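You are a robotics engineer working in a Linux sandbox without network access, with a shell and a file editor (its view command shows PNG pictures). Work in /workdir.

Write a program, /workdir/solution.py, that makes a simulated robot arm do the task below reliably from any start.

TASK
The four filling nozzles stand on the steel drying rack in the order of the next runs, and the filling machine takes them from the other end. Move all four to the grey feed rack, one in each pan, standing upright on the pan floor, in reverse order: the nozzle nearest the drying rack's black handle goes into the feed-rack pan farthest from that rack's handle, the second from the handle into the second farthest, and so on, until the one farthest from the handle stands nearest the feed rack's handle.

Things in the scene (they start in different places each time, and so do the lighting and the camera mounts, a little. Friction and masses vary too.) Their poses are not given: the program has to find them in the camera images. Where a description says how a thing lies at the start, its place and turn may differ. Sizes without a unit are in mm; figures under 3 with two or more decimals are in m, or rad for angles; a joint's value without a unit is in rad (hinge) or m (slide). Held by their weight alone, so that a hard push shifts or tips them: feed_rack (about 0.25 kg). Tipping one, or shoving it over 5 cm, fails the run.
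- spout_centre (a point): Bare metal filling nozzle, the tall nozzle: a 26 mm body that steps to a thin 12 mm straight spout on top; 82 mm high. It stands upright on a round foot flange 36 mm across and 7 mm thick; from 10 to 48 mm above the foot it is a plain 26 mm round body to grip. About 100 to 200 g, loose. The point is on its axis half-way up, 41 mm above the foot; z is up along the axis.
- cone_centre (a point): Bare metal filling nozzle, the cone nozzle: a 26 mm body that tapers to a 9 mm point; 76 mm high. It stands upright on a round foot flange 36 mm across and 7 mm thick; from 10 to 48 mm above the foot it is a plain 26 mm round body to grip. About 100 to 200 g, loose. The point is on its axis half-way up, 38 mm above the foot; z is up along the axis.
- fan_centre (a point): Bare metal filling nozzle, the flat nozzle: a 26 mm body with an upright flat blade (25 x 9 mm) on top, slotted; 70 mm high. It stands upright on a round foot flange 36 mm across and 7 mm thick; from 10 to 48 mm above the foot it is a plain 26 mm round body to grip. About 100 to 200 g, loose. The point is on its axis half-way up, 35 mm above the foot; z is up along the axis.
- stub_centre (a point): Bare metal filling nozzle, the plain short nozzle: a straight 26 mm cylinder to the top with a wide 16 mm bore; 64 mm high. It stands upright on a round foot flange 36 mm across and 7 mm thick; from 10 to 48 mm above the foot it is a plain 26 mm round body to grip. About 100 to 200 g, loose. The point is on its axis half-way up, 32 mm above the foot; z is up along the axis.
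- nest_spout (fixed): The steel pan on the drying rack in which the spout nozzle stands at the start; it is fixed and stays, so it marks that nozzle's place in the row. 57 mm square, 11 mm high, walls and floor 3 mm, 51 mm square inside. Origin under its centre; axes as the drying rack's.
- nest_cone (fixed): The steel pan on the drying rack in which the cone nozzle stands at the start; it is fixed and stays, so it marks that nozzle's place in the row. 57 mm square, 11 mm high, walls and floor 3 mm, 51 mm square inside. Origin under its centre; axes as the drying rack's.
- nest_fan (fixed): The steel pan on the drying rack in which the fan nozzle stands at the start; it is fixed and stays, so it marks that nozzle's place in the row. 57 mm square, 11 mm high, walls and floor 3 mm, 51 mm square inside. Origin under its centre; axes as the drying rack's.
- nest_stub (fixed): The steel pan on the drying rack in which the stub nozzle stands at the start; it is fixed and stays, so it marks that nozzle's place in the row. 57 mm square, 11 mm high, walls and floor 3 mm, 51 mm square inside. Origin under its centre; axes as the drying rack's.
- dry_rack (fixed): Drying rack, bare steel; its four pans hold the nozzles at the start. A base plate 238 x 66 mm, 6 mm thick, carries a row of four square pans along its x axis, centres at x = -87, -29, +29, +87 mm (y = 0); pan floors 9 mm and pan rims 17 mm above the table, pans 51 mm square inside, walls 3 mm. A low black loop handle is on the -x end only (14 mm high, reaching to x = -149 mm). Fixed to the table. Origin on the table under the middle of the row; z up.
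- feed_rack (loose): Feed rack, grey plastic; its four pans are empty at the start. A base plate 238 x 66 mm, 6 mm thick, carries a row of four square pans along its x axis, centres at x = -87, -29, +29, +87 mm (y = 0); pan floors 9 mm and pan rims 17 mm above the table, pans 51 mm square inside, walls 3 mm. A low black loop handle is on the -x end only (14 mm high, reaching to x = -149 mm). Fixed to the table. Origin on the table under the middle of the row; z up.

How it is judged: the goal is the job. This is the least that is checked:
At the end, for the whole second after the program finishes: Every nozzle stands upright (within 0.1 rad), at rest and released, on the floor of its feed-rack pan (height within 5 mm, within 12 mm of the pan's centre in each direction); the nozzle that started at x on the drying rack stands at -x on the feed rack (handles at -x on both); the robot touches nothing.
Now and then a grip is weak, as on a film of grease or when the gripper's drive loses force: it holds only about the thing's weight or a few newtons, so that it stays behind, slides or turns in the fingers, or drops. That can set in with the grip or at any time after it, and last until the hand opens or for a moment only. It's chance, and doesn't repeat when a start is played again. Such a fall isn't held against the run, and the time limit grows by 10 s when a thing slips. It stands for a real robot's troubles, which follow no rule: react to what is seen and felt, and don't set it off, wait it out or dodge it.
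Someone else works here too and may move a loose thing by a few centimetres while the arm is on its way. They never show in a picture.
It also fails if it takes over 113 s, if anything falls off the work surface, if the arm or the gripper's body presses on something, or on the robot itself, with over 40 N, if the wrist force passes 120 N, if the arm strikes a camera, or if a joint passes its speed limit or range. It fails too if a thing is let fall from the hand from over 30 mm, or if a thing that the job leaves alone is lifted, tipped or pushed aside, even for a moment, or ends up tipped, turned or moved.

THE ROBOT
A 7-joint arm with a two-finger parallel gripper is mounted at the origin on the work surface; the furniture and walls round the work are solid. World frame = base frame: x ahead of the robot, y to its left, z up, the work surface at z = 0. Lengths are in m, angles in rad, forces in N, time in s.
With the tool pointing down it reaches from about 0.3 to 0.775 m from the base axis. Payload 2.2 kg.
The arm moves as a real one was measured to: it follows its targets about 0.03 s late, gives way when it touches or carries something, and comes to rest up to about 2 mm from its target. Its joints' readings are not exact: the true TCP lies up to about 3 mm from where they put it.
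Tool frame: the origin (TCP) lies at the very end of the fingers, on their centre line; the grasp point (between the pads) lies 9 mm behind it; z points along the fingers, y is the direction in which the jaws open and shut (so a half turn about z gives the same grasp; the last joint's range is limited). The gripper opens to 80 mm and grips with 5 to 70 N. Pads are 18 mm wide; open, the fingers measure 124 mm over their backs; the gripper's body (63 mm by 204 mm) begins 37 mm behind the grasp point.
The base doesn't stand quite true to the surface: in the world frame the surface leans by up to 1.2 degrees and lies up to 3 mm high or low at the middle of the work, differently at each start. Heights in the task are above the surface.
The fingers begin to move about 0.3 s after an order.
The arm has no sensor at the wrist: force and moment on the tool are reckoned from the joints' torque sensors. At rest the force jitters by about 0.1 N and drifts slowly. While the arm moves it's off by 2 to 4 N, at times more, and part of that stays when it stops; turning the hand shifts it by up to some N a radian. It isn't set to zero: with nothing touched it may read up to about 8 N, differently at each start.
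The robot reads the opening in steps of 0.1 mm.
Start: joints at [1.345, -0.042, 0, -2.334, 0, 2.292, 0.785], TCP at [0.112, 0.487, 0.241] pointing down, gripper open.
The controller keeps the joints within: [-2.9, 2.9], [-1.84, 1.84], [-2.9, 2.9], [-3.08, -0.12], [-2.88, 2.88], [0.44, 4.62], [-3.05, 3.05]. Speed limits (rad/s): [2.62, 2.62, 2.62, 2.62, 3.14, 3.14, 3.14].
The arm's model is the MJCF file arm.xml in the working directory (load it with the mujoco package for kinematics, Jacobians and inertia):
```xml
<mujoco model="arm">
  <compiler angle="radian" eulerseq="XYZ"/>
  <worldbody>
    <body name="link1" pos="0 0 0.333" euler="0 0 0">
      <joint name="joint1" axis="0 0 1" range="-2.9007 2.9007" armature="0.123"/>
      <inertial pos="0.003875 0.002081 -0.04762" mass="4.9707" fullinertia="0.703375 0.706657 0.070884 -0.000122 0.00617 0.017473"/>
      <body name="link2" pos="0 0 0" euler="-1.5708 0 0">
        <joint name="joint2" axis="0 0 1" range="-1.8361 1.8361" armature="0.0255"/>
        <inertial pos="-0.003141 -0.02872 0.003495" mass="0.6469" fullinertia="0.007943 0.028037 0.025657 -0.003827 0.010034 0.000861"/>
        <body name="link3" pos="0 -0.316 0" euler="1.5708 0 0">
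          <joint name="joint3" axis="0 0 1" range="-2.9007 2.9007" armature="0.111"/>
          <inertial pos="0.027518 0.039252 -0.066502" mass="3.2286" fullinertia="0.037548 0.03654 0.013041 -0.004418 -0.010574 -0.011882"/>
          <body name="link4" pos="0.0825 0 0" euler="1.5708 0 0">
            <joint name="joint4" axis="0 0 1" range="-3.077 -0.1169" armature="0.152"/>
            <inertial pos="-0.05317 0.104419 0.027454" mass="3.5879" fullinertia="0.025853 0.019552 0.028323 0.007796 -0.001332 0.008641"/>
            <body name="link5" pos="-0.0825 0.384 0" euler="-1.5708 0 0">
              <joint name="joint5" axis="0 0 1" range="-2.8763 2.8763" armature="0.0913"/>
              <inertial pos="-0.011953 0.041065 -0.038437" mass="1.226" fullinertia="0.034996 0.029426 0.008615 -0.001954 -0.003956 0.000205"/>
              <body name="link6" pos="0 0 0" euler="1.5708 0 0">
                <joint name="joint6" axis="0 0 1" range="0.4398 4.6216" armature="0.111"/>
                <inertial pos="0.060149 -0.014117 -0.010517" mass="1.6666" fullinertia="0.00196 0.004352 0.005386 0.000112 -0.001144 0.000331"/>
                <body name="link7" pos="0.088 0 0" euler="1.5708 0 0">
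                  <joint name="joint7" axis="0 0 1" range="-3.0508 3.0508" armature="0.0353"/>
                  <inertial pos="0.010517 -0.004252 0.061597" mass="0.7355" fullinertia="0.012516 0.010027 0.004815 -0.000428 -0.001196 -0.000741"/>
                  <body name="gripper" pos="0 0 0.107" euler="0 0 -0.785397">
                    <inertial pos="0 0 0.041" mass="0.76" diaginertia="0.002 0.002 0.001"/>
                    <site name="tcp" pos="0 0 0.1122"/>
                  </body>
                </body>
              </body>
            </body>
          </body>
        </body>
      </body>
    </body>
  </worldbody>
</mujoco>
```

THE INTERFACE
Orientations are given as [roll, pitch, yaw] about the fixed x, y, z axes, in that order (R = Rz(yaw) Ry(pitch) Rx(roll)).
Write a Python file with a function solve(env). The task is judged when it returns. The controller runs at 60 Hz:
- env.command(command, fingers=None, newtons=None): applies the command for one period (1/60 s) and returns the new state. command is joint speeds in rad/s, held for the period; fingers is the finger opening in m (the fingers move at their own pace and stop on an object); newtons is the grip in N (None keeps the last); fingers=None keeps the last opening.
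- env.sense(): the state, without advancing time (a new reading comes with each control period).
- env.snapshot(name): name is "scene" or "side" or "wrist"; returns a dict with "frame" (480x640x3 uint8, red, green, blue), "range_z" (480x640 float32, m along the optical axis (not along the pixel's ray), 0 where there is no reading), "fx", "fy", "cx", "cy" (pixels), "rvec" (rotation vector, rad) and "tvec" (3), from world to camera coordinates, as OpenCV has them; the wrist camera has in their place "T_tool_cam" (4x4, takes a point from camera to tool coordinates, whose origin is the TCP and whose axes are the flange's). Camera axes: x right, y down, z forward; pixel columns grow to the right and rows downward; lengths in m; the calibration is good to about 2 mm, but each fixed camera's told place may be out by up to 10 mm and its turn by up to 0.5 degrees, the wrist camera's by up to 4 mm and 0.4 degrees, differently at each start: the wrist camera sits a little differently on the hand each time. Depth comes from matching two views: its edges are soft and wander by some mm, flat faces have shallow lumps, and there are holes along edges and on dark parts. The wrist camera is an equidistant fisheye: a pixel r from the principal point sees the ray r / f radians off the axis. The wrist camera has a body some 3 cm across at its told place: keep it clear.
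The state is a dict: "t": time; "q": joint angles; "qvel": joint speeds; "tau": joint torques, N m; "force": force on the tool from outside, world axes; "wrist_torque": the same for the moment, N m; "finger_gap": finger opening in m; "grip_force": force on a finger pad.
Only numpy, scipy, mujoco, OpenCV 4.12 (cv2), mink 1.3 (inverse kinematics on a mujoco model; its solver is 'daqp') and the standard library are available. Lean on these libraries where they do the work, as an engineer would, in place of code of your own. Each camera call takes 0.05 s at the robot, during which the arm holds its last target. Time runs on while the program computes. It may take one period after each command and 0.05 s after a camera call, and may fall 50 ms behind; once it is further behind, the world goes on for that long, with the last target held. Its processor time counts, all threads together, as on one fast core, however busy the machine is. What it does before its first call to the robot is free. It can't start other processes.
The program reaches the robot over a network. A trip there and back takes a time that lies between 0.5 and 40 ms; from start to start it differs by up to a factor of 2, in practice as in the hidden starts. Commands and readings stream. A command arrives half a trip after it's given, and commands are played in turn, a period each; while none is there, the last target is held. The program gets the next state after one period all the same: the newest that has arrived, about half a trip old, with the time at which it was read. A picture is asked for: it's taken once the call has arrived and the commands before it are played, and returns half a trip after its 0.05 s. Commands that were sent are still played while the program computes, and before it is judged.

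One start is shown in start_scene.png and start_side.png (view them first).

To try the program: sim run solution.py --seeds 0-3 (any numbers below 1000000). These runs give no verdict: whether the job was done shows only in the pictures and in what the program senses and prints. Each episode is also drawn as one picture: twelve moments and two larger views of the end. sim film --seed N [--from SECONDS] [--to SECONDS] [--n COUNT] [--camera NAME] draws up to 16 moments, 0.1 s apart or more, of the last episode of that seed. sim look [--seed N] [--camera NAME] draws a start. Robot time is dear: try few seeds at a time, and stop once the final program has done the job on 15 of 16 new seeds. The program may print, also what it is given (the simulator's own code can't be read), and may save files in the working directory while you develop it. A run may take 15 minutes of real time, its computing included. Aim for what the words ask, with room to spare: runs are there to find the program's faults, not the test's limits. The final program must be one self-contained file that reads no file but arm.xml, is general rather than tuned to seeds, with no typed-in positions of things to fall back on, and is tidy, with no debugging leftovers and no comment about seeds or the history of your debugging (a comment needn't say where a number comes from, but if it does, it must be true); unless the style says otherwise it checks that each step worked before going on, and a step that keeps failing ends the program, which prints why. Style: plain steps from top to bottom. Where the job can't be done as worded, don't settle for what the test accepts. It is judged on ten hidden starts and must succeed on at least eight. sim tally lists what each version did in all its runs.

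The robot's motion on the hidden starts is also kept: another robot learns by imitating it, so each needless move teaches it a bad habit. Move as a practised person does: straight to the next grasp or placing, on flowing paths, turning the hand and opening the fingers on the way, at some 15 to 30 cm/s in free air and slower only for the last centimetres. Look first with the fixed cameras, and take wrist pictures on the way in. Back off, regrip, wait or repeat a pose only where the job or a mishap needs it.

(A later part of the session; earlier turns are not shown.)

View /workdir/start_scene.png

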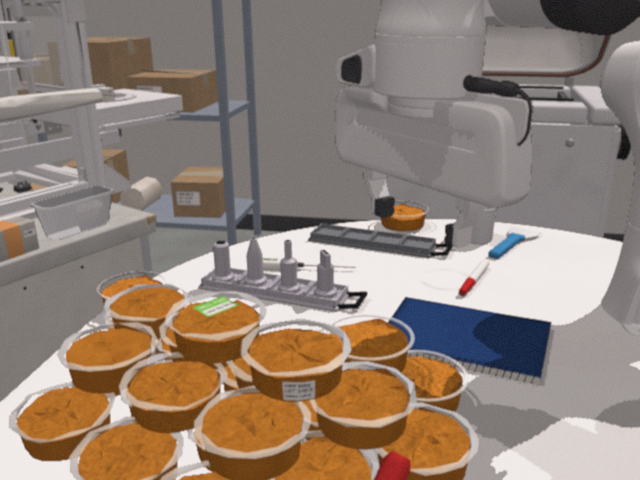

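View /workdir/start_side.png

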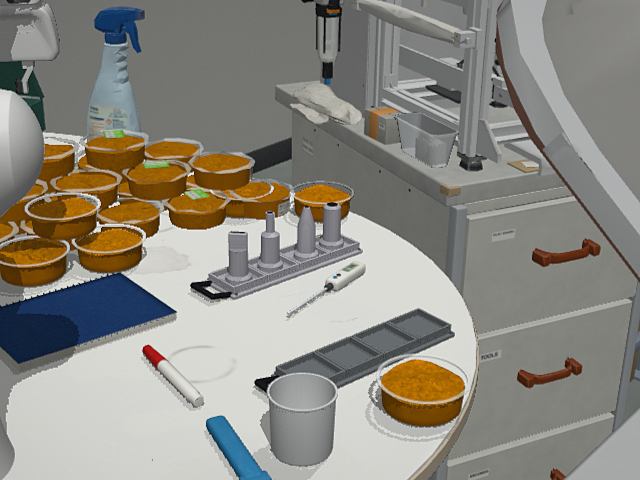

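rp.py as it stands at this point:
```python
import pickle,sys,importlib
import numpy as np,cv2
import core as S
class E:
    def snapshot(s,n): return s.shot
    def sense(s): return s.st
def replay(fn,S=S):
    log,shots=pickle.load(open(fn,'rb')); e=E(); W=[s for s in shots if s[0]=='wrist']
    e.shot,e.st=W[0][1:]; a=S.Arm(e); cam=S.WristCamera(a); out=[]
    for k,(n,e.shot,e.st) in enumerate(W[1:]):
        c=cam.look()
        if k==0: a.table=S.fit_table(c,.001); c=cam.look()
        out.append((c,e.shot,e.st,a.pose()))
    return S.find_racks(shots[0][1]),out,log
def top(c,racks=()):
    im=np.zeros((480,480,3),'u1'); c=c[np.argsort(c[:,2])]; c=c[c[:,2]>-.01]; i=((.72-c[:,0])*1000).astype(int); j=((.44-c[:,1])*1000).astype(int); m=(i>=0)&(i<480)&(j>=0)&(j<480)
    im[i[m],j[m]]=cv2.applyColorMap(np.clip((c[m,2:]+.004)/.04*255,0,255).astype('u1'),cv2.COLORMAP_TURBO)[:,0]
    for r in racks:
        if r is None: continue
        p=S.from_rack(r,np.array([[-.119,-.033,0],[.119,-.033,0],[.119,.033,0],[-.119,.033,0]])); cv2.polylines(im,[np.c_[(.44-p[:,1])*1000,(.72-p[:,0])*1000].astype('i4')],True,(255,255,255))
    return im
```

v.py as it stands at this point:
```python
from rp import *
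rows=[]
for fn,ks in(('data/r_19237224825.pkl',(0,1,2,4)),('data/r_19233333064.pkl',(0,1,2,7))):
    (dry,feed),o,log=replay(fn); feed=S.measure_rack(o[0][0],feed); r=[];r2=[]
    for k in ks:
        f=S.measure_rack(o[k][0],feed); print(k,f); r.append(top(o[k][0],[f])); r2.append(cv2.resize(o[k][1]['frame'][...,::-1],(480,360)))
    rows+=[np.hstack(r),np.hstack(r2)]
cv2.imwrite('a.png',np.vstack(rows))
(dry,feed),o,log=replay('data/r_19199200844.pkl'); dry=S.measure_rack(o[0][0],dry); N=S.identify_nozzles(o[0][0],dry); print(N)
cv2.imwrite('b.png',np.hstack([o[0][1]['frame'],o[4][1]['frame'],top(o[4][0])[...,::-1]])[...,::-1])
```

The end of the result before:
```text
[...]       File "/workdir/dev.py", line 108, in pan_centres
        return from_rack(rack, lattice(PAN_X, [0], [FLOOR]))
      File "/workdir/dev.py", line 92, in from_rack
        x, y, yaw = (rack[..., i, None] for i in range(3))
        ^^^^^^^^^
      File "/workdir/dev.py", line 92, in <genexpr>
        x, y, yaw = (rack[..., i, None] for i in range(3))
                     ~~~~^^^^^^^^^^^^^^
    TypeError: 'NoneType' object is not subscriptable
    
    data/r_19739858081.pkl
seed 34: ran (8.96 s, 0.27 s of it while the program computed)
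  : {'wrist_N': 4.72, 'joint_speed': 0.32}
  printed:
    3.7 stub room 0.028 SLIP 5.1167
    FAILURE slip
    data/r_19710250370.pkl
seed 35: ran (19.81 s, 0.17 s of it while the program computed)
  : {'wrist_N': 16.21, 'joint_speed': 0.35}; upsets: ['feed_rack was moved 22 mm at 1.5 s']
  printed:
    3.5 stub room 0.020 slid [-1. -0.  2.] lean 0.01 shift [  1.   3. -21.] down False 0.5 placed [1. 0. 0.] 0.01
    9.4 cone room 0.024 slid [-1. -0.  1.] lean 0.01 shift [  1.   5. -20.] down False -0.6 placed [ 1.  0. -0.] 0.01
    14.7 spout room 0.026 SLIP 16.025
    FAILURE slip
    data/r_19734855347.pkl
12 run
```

```bash
cd /workdir; cat > v.py <<'E'
from rp import *
rows=[]
for fn,ts in(('19681166086',10.525),('19667890750',16.525),('19730692806',14.5),('19710250370',5.1167),('19734855347',16.025)):
    _,o,log=replay('data/r_%s.pkl'%fn); a=S.Arm(type('E',(),{'sense':lambda s:log[0][0]})())
    print(fn)
    for st,c in log:
        if ts-.3<st['t']<ts+.15:
            a.state=st; print('  %.2f gap %.1f F %.1f'%(st['t'],st['finger_gap']*1e3,st['grip_force']),st['force'].round(1),(a.pose()[:3,3]*1e3).round(0))
    rows.append(np.hstack([cv2.resize(x[1]['frame'][...,::-1],(480,360)) for x in o[-4:]]))
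cv2.imwrite('a.png',np.vstack(rows))
E
python v.py | awk 'NR%2==1||length($0)<14'
```

View /workdir/a.png

```text
19681166086
  10.26 gap 24.4 F 50.0 [-4.7  2.3  6.9] [471. 348.  53.]
  10.29 gap 24.5 F 39.3 [-5.   1.8  6.2] [471. 348.  53.]
  10.32 gap 24.8 F 25.5 [-5.1  2.   3.3] [471. 349.  53.]
  10.36 gap 24.8 F 23.1 [-4.6  1.8  2.9] [472. 349.  54.]
  10.39 gap 24.8 F 22.5 [-5.5  2.3  2.2] [472. 349.  56.]
  10.43 gap 24.7 F 22.4 [-5.3  2.5  2.2] [472. 350.  59.]
  10.46 gap 24.3 F 22.3 [-3.9  2.6  2.4] [472. 349.  63.]
  10.49 gap 19.1 F 11.8 [-5.4 -1.4 12. ] [472. 349.  67.]
  10.53 gap 15.0 F 22.2 [-6.   5.7 17.4] [473. 347.  73.]
  10.64 gap 4.7 F 18.8 [-8.2 -2.1 41.5] [475. 342.  86.]
19667890750
  16.24 gap 25.1 F 37.4 [-3.3 -2.3 -1.5] [426. 299.  50.]
  16.27 gap 25.6 F 14.4 [-2.9 -1.8 -2.8] [427. 299.  50.]
  16.31 gap 25.6 F 10.9 [-2.4 -1.3 -3.4] [427. 300.  51.]
  16.34 gap 25.6 F 10.2 [-3.5 -0.6 -4.4] [427. 300.  53.]
  16.38 gap 25.4 F 10.1 [-2.4  1.3 -3.1] [427. 300.  57.]
  16.41 gap 25.4 F 10.0 [-4.9  2.2 -2.4] [428. 300.  61.]
  16.44 gap 25.0 F 10.0 [-3.7  3.1 -1.1] [429. 299.  66.]
  16.48 gap 20.4 F 0.6 [-2.1  4.7  1.9] [430. 297.  70.]
  16.51 gap 13.8 F 0.0 [-2.1  3.1  0.8] [432. 294.  73.]
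  16.61 gap 1.8 F 0.0 [ 1.3 -3.1 -0.6] [436. 283.  75.]
  16.64 gap 0.9 F 0.0 [-0.9 -2.7 -0.4] [436. 282.  73.]
19730692806
  14.23 gap 25.7 F 8.8 [ 0.5 -0.7  1.8] [461. 176.  51.]
  14.27 gap 25.9 F 3.6 [ 0.5 -1.6  1.1] [461. 176.  52.]
  14.30 gap 25.6 F 2.9 [ 1.3 -2.7 -0.6] [462. 176.  55.]
  14.33 gap 25.6 F 2.6 [ 0.2 -1.9  1.4] [462. 176.  58.]
  14.37 gap 25.6 F 2.6 [ 0.2 -1.7  1.7] [463. 177.  62.]
  14.40 gap 25.4 F 2.6 [-0.1 -2.6  2.4] [463. 178.  67.]
  14.43 gap 22.8 F 0.2 [ 0.5 -2.1  3.5] [464. 180.  71.]
  14.47 gap 16.2 F 0.0 [-1.3 -3.5  4.3] [464. 183.  74.]
  14.50 gap 9.6 F 0.0 [-0.  -0.5  4.2] [465. 188.  76.]
  14.62 gap 0.9 F 0.0 [0.9 3.5 3.5] [467. 200.  74.]
19710250370
  4.85 gap 25.3 F 28.1 [-6.2  2.2  2.2] [542. 299.  49.]
  4.88 gap 25.4 F 14.7 [-6.6  2.1  1.7] [543. 299.  49.]
  4.92 gap 25.6 F 12.6 [-5.9  3.1  1.3] [543. 299.  50.]
  4.95 gap 25.4 F 12.1 [-5.8  4.   2.4] [543. 300.  53.]
  4.98 gap 25.4 F 12.0 [-5.8  3.5  0.8] [544. 300.  56.]
  5.02 gap 25.3 F 12.0 [-7.4  4.9  2.9] [544. 300.  61.]
  5.05 gap 24.5 F 11.9 [-7.4  4.3  5.9] [545. 298.  65.]
  5.08 gap 18.5 F 0.2 [-6.9  7.   6.8] [547. 296.  70.]
  5.12 gap 11.8 F 0.0 [-5.9  5.4  6.7] [549. 292.  73.]
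  5.22 gap 1.2 F 0.0 [-5.8  0.3  4.2] [554. 281.  73.]
  5.26 gap 0.6 F 0.0 [-5.6  0.4  3.1] [553. 280.  72.]
19734855347
  15.72 gap 24.5 F 50.0 [-3.5 -0.4 -0.3] [426. 342.  52.]
  15.76 gap 24.5 F 50.0 [-3.3 -0.2 -0.2] [426. 342.  52.]
  15.79 gap 24.5 F 50.0 [-3.4 -0.1 -0.3] [426. 342.  52.]
  15.82 gap 24.5 F 50.0 [-3.4 -0.3 -2.1] [426. 342.  52.]
  15.86 gap 25.0 F 21.0 [-3.5 -0.6 -2.8] [426. 342.  52.]
  15.89 gap 25.3 F 11.2 [-3.8 -0.8 -3.6] [426. 342.  53.]
  15.93 gap 25.3 F 9.6 [-2.8 -0.4 -4.1] [426. 342.  55.]
  15.96 gap 24.8 F 9.3 [-3.7 -0.6 -2.9] [427. 343.  58.]
  15.99 gap 20.3 F 0.0 [-3.6 -0.4 -0.1] [427. 342.  62.]
  16.02 gap 13.5 F 1.2 [-5.2  3.2 -0.3] [428. 341.  67.]
  16.14 gap 11.0 F 9.2 [-2.2 -0.9  1.1] [430. 336.  75.]
```

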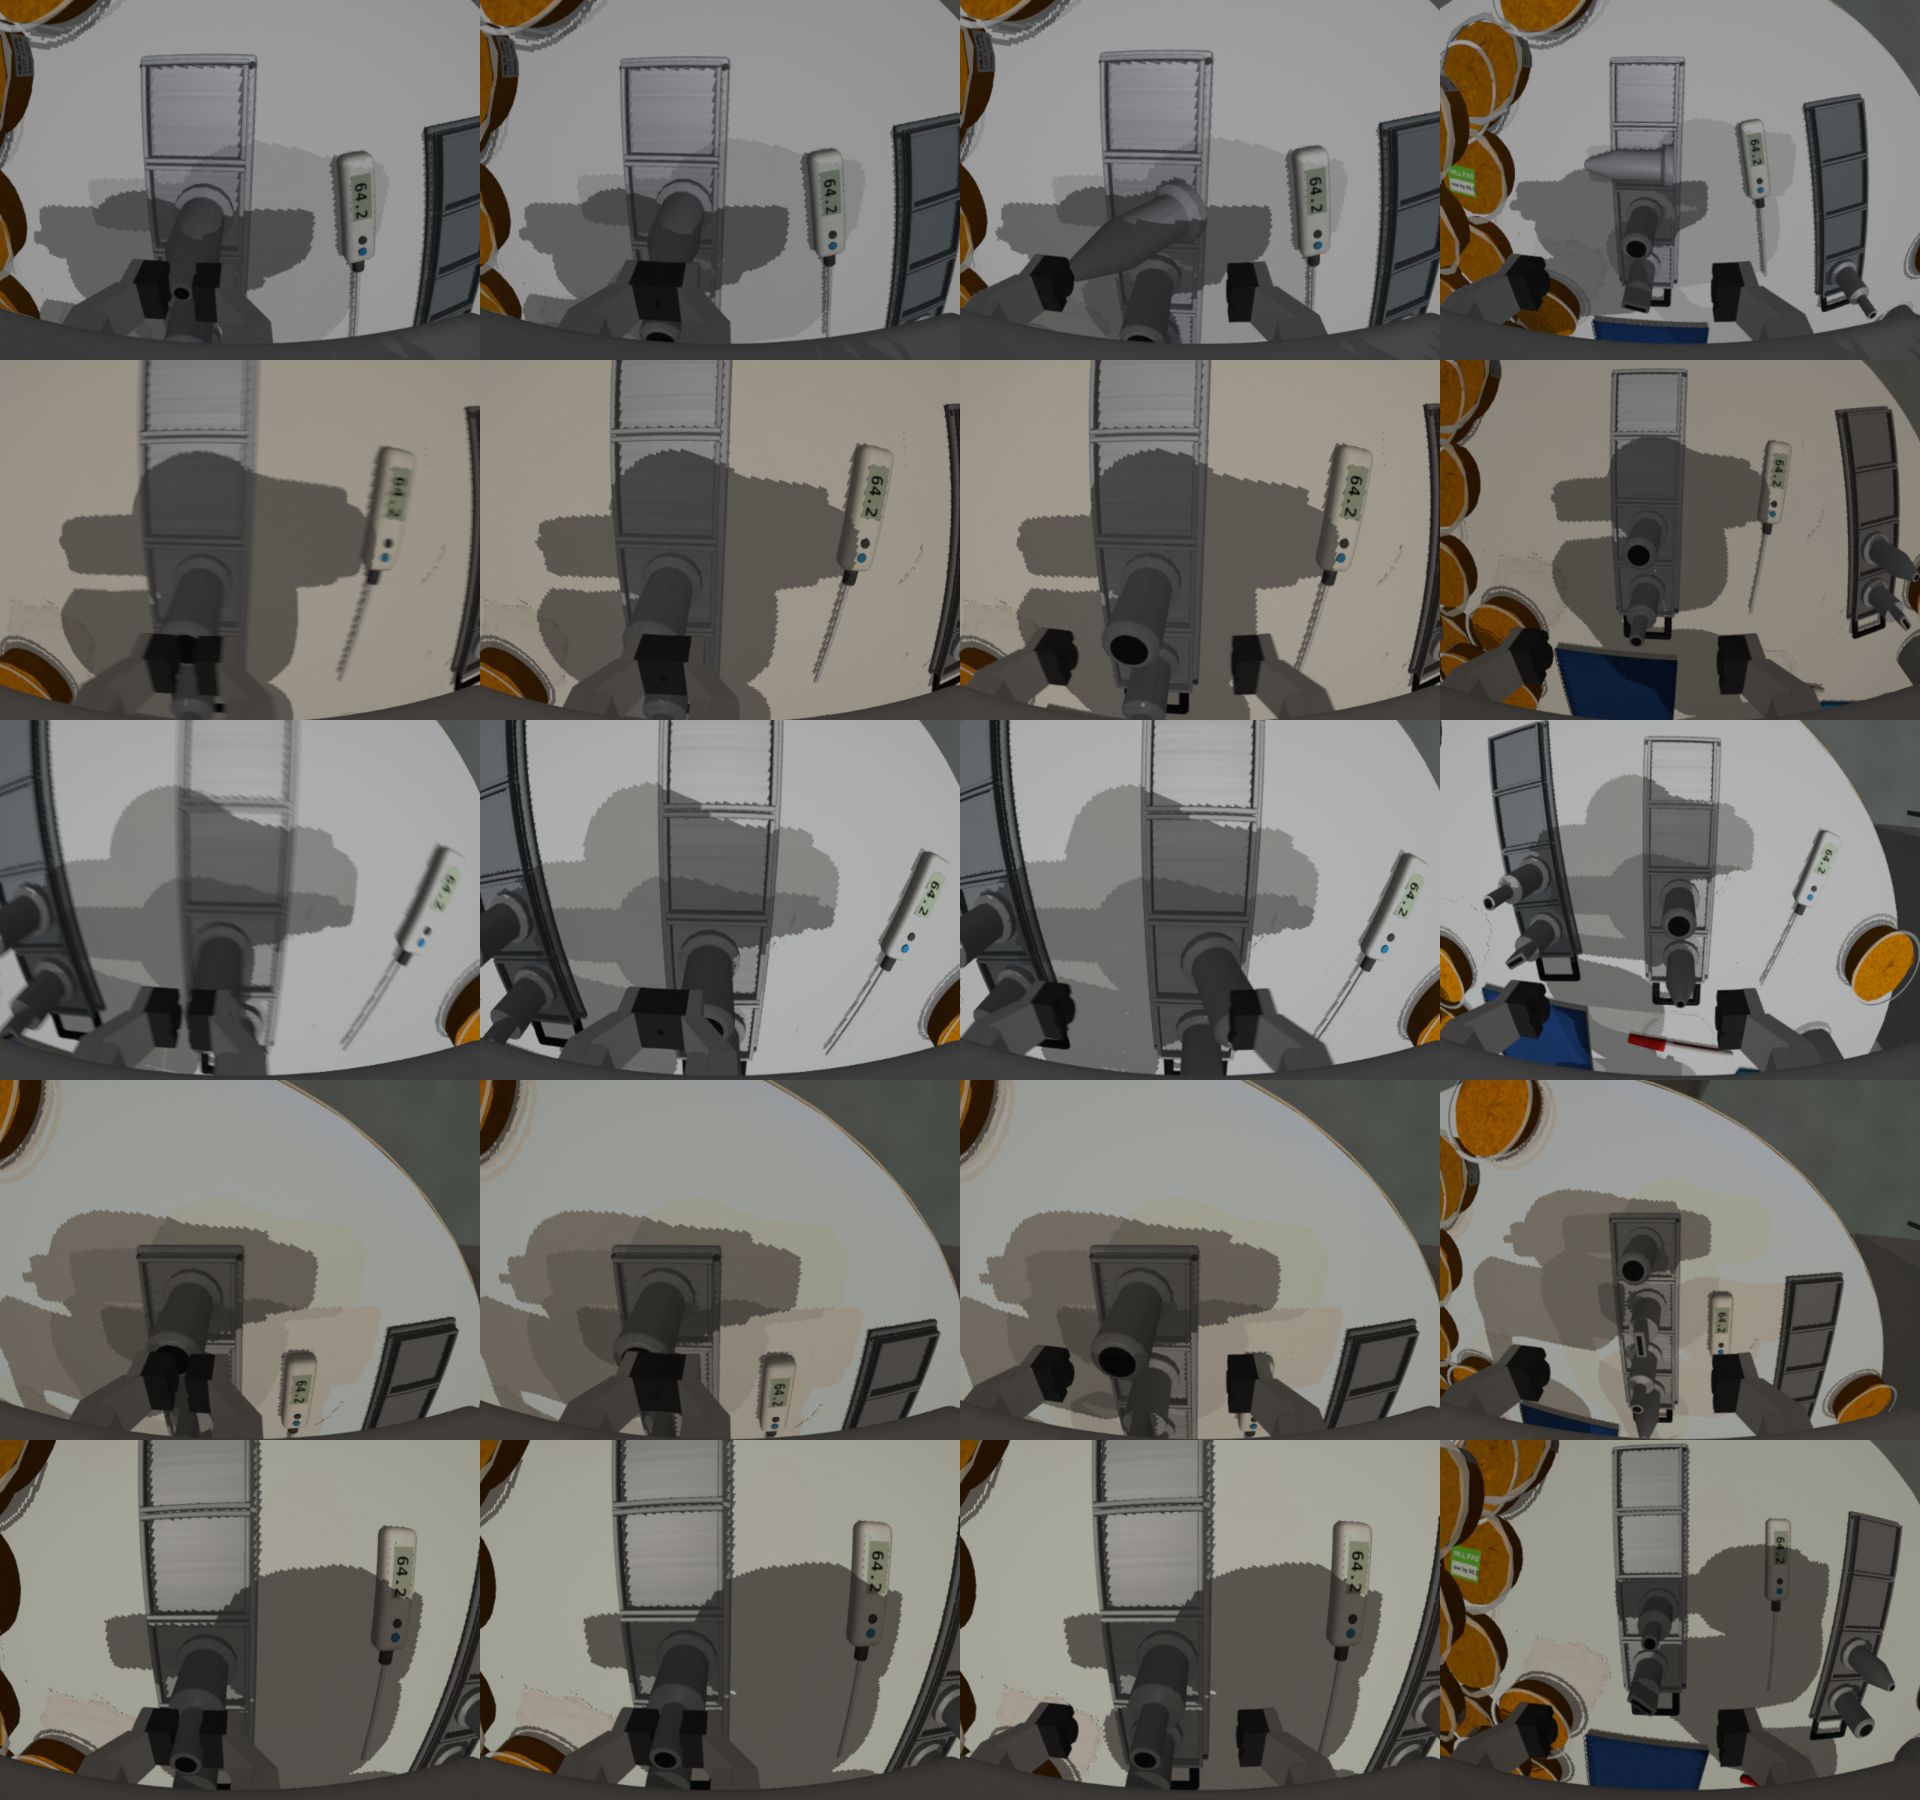

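```bash
cd /workdir; cat > v.py <<'E'
from rp import *
import glob
for fn in sorted(glob.glob('data/r_*.pkl')):
    log,sh=pickle.load(open(fn,'rb')); F=np.array([s['grip_force'] for s,_ in log]); G=np.array([s['finger_gap'] for s,_ in log]); t=np.array([s['t'] for s,_ in log])
    on=np.flatnonzero((F[1:]>45)&(F[:-1]<=45))+1; r=[]
    for i in on:
        j=i+np.argmax(F[i:]<42); r.append('%.1f+%.2f'%(t[i],t[j]-t[i]))
    print(fn,r)
print(F[on[0]-12:on[0]+8].round(0),(G[on[0]-12:on[0]+8]*1e3).round(1),sep='\n')
(dry,feed),o,log=replay('data/r_19739858081.pkl'); feed=S.measure_rack(o[0][0],feed); ims=[]
for k in range(1,len(o)):
    f=S.measure_rack(o[k][0],feed,search=k%3==2); print(k,f)
    if f is not None and k%3: feed=f
    if k>=len(o)-3: ims.append(top(o[k][0],[feed]))
cv2.imwrite('a.png',np.hstack(ims+[o[-1][1]['frame'][...,::-1]]))
E
python v.py
```

View /workdir/a.png

```text
data/r_19199200844.pkl ['4.5+2.69']
data/r_19233333064.pkl ['4.5+3.06', '10.4+2.42', '15.6+2.91', '21.4+3.04']
data/r_19234450717.pkl ['4.8+2.47', '9.9+2.09', '14.4+2.18', '19.3+2.81']
data/r_19237224825.pkl ['4.5+3.13', '10.6+2.63', '16.2+3.17', '22.4+0.00']
data/r_19599010290.pkl ['4.4+2.75', '9.9+2.47', '15.1+2.50', '20.4+2.83']
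data/r_19601955290.pkl ['4.7+2.68', '10.0+1.48', '15.0+2.23', '19.9+2.62']
data/r_19603970292.pkl ['4.5+3.03', '10.6+2.63', '16.0+2.63', '21.4+2.80']
data/r_19608544885.pkl ['4.3+2.77', '9.7+0.33', '10.1+1.78', '14.3+2.07', '18.9+2.70']
data/r_19667890750.pkl ['4.5+2.93', '10.4+0.20', '16.1+0.18']
data/r_19672306220.pkl ['4.6+2.70', '9.9+2.27', '14.8+2.43', '20.1+0.18']
data/r_19674111624.pkl ['4.6+2.90', '10.3+2.47', '15.4+0.23', '20.5+2.73']
data/r_19681166086.pkl ['4.3+2.92', '10.1+0.17']
data/r_19710250370.pkl ['4.7+0.18']
data/r_19730692806.pkl ['4.3+2.50', '9.3+2.17', '14.0+0.20']
data/r_19734855347.pkl ['4.4+2.98', '10.3+2.59', '15.6+0.20']
data/r_19739858081.pkl ['4.5+3.08', '10.3+2.53', '15.5+2.52', '20.9+0.00']
[ 0.  0.  0.  0.  0.  0.  0.  0.  0.  0.  1. 10. 50. 50. 50. 50. 50. 50.
 50. 50.]
[42.6 41.3 39.8 38.4 36.8 35.1 33.5 31.9 30.3 28.7 27.  25.4 24.4 24.4
 24.4 24.4 24.4 24.4 24.4 24.4]
1 [0.46057386 0.30905072 0.4489972 ]
2 [0.4764267  0.30818474 0.45884353]
3 [0.47525196 0.30912588 0.45366362]
4 [0.47743299 0.31185812 0.45249224]
5 [0.47576875 0.30862887 0.45083706]
6 [0.47482234 0.30992268 0.45330922]
7 None
8 [0.47534351 0.30929565 0.45258927]
9 [0.47447397 0.31068505 0.45538133]
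10 None
11 [0.47489594 0.30970652 0.45303806]
```

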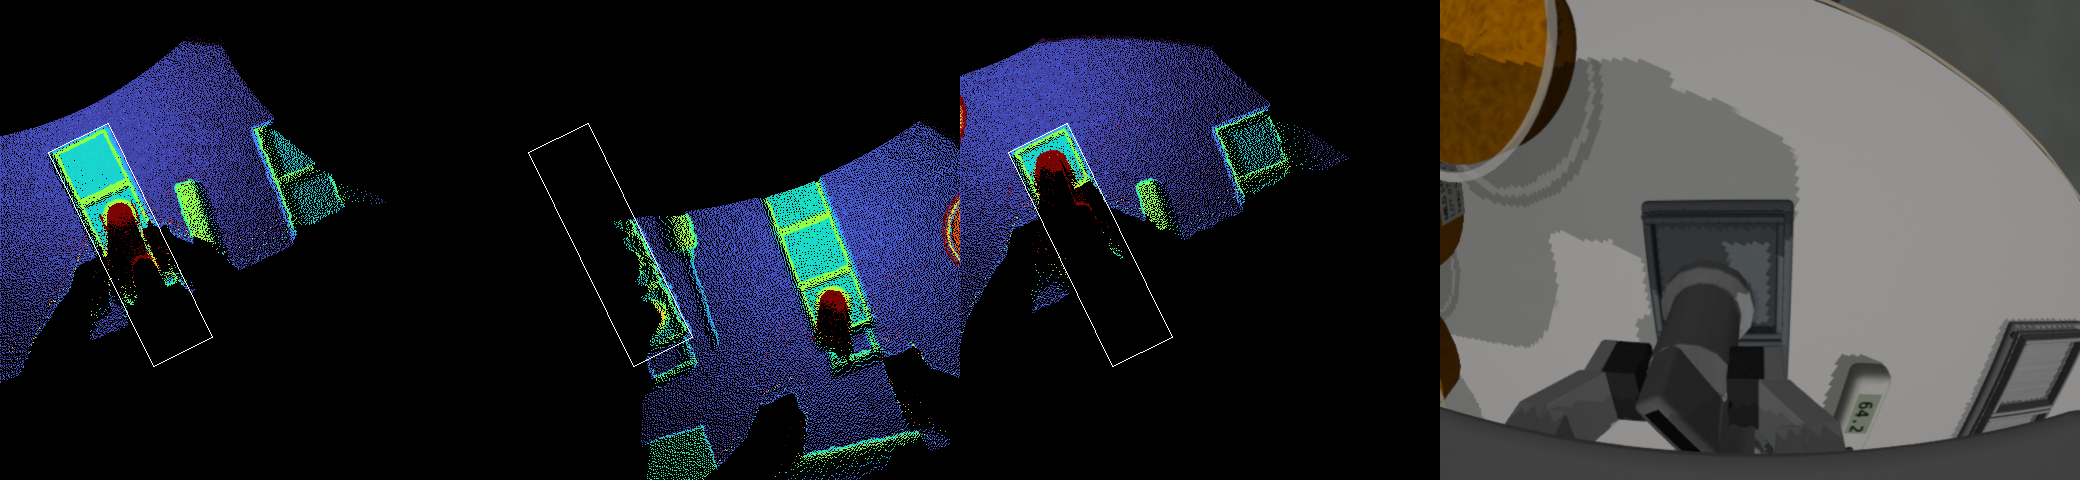

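```bash
cd /workdir; cat > v.py <<'E'
from rp import *
for fn,t0 in(('19601955290',10.0),('19608544885',9.7),('19667890750',10.4),('19672306220',20.1),('19674111624',15.4)):
    log,sh=pickle.load(open('data/r_%s.pkl'%fn,'rb')); a=S.Arm(type('E',(),{'sense':lambda s:log[0][0]})()); r=[]
    for st,c in log[::5]:
        if t0<st['t']<t0+2.8:
            a.state=st; r.append('%.0f/%.1f/%.0f'%(st['grip_force'],st['finger_gap']*1e3,a.pose()[2,3]*1e3))
    print(fn,' '.join(r))
E
python v.py
```

```text
19601955290 50/24.4/50 50/24.4/50 50/24.4/50 50/24.4/54 50/24.4/63 50/24.4/72 50/24.4/74 50/24.4/71 50/24.4/69 50/24.4/70 50/24.4/71 50/24.4/72 50/24.4/71 50/24.4/71 50/24.4/71 50/24.4/72 43/24.5/72 38/24.5/72 38/24.5/72 38/24.5/67 38/24.5/58 38/24.5/51 38/24.7/51 38/24.7/51 38/24.7/51 38/24.7/51 38/24.7/51 38/24.7/51 0/28.1/51 0/43.2/51 0/45.6/51
19608544885 50/25.0/47 50/25.0/47 50/25.0/48 28/25.3/55 50/25.0/66 50/25.0/71 50/25.0/70 50/25.0/67 50/25.0/66 50/25.0/68 50/25.0/69 50/25.0/69 50/25.0/68 50/25.0/68 50/25.0/69 50/25.0/70 50/25.0/70 50/25.0/70 50/25.0/66 50/25.0/56 50/25.0/50 50/25.0/51 50/25.0/51 50/25.0/51 28/25.1/51 0/30.4/51 0/44.4/51 0/45.7/52 0/46.0/57 0/46.0/71 0/46.0/92
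19667890750 50/24.4/49 50/24.4/49 50/24.4/49 36/24.7/51 35/24.7/60 35/24.7/70 35/24.7/74 35/24.7/71 35/24.7/69 35/24.7/70 35/24.7/71 35/24.7/72 35/24.7/72 35/24.7/72 35/24.7/72 35/24.7/73 35/24.7/73 35/24.7/73 35/24.7/74 35/24.7/74 35/24.7/74 35/24.7/75 35/24.7/74 35/24.7/74 35/24.7/73 35/24.7/65 35/24.7/56 35/24.7/54 35/24.7/54 35/24.7/54 35/24.7/53 35/24.7/53 35/24.7/53
19672306220 50/25.0/48 50/25.0/48 22/25.3/48 12/25.4/51 12/25.4/60 12/25.4/70 12/25.4/75 12/25.4/72 12/25.4/69 12/25.4/69 12/25.4/71 12/25.4/72 12/25.4/72 12/25.4/71 12/25.4/71 12/25.4/72 12/25.4/72 12/25.4/72 12/25.4/72 12/25.4/72 12/25.4/72 12/25.4/72 12/25.4/72 12/25.4/72 12/25.4/72 12/25.4/72 12/25.4/71 12/25.4/65 12/25.4/56 12/25.4/52 12/25.4/53 12/25.4/52 12/25.4/52
19674111624 50/24.5/48 50/24.5/48 42/24.7/49 40/24.7/55 40/24.7/66 40/24.7/72 40/24.7/72 40/24.7/70 40/24.7/70 40/24.7/71 40/24.7/71 40/24.7/71 40/24.7/71 40/24.7/71 40/24.7/72 40/24.7/72 40/24.7/72 40/24.7/71 40/24.7/71 40/24.7/71 40/24.7/65 40/24.7/56 40/24.7/50 40/24.7/51 40/24.7/50 40/24.7/50 40/24.7/50 40/24.7/50 40/24.7/50 0/29.4/50 0/43.2/50 0/45.6/51
```

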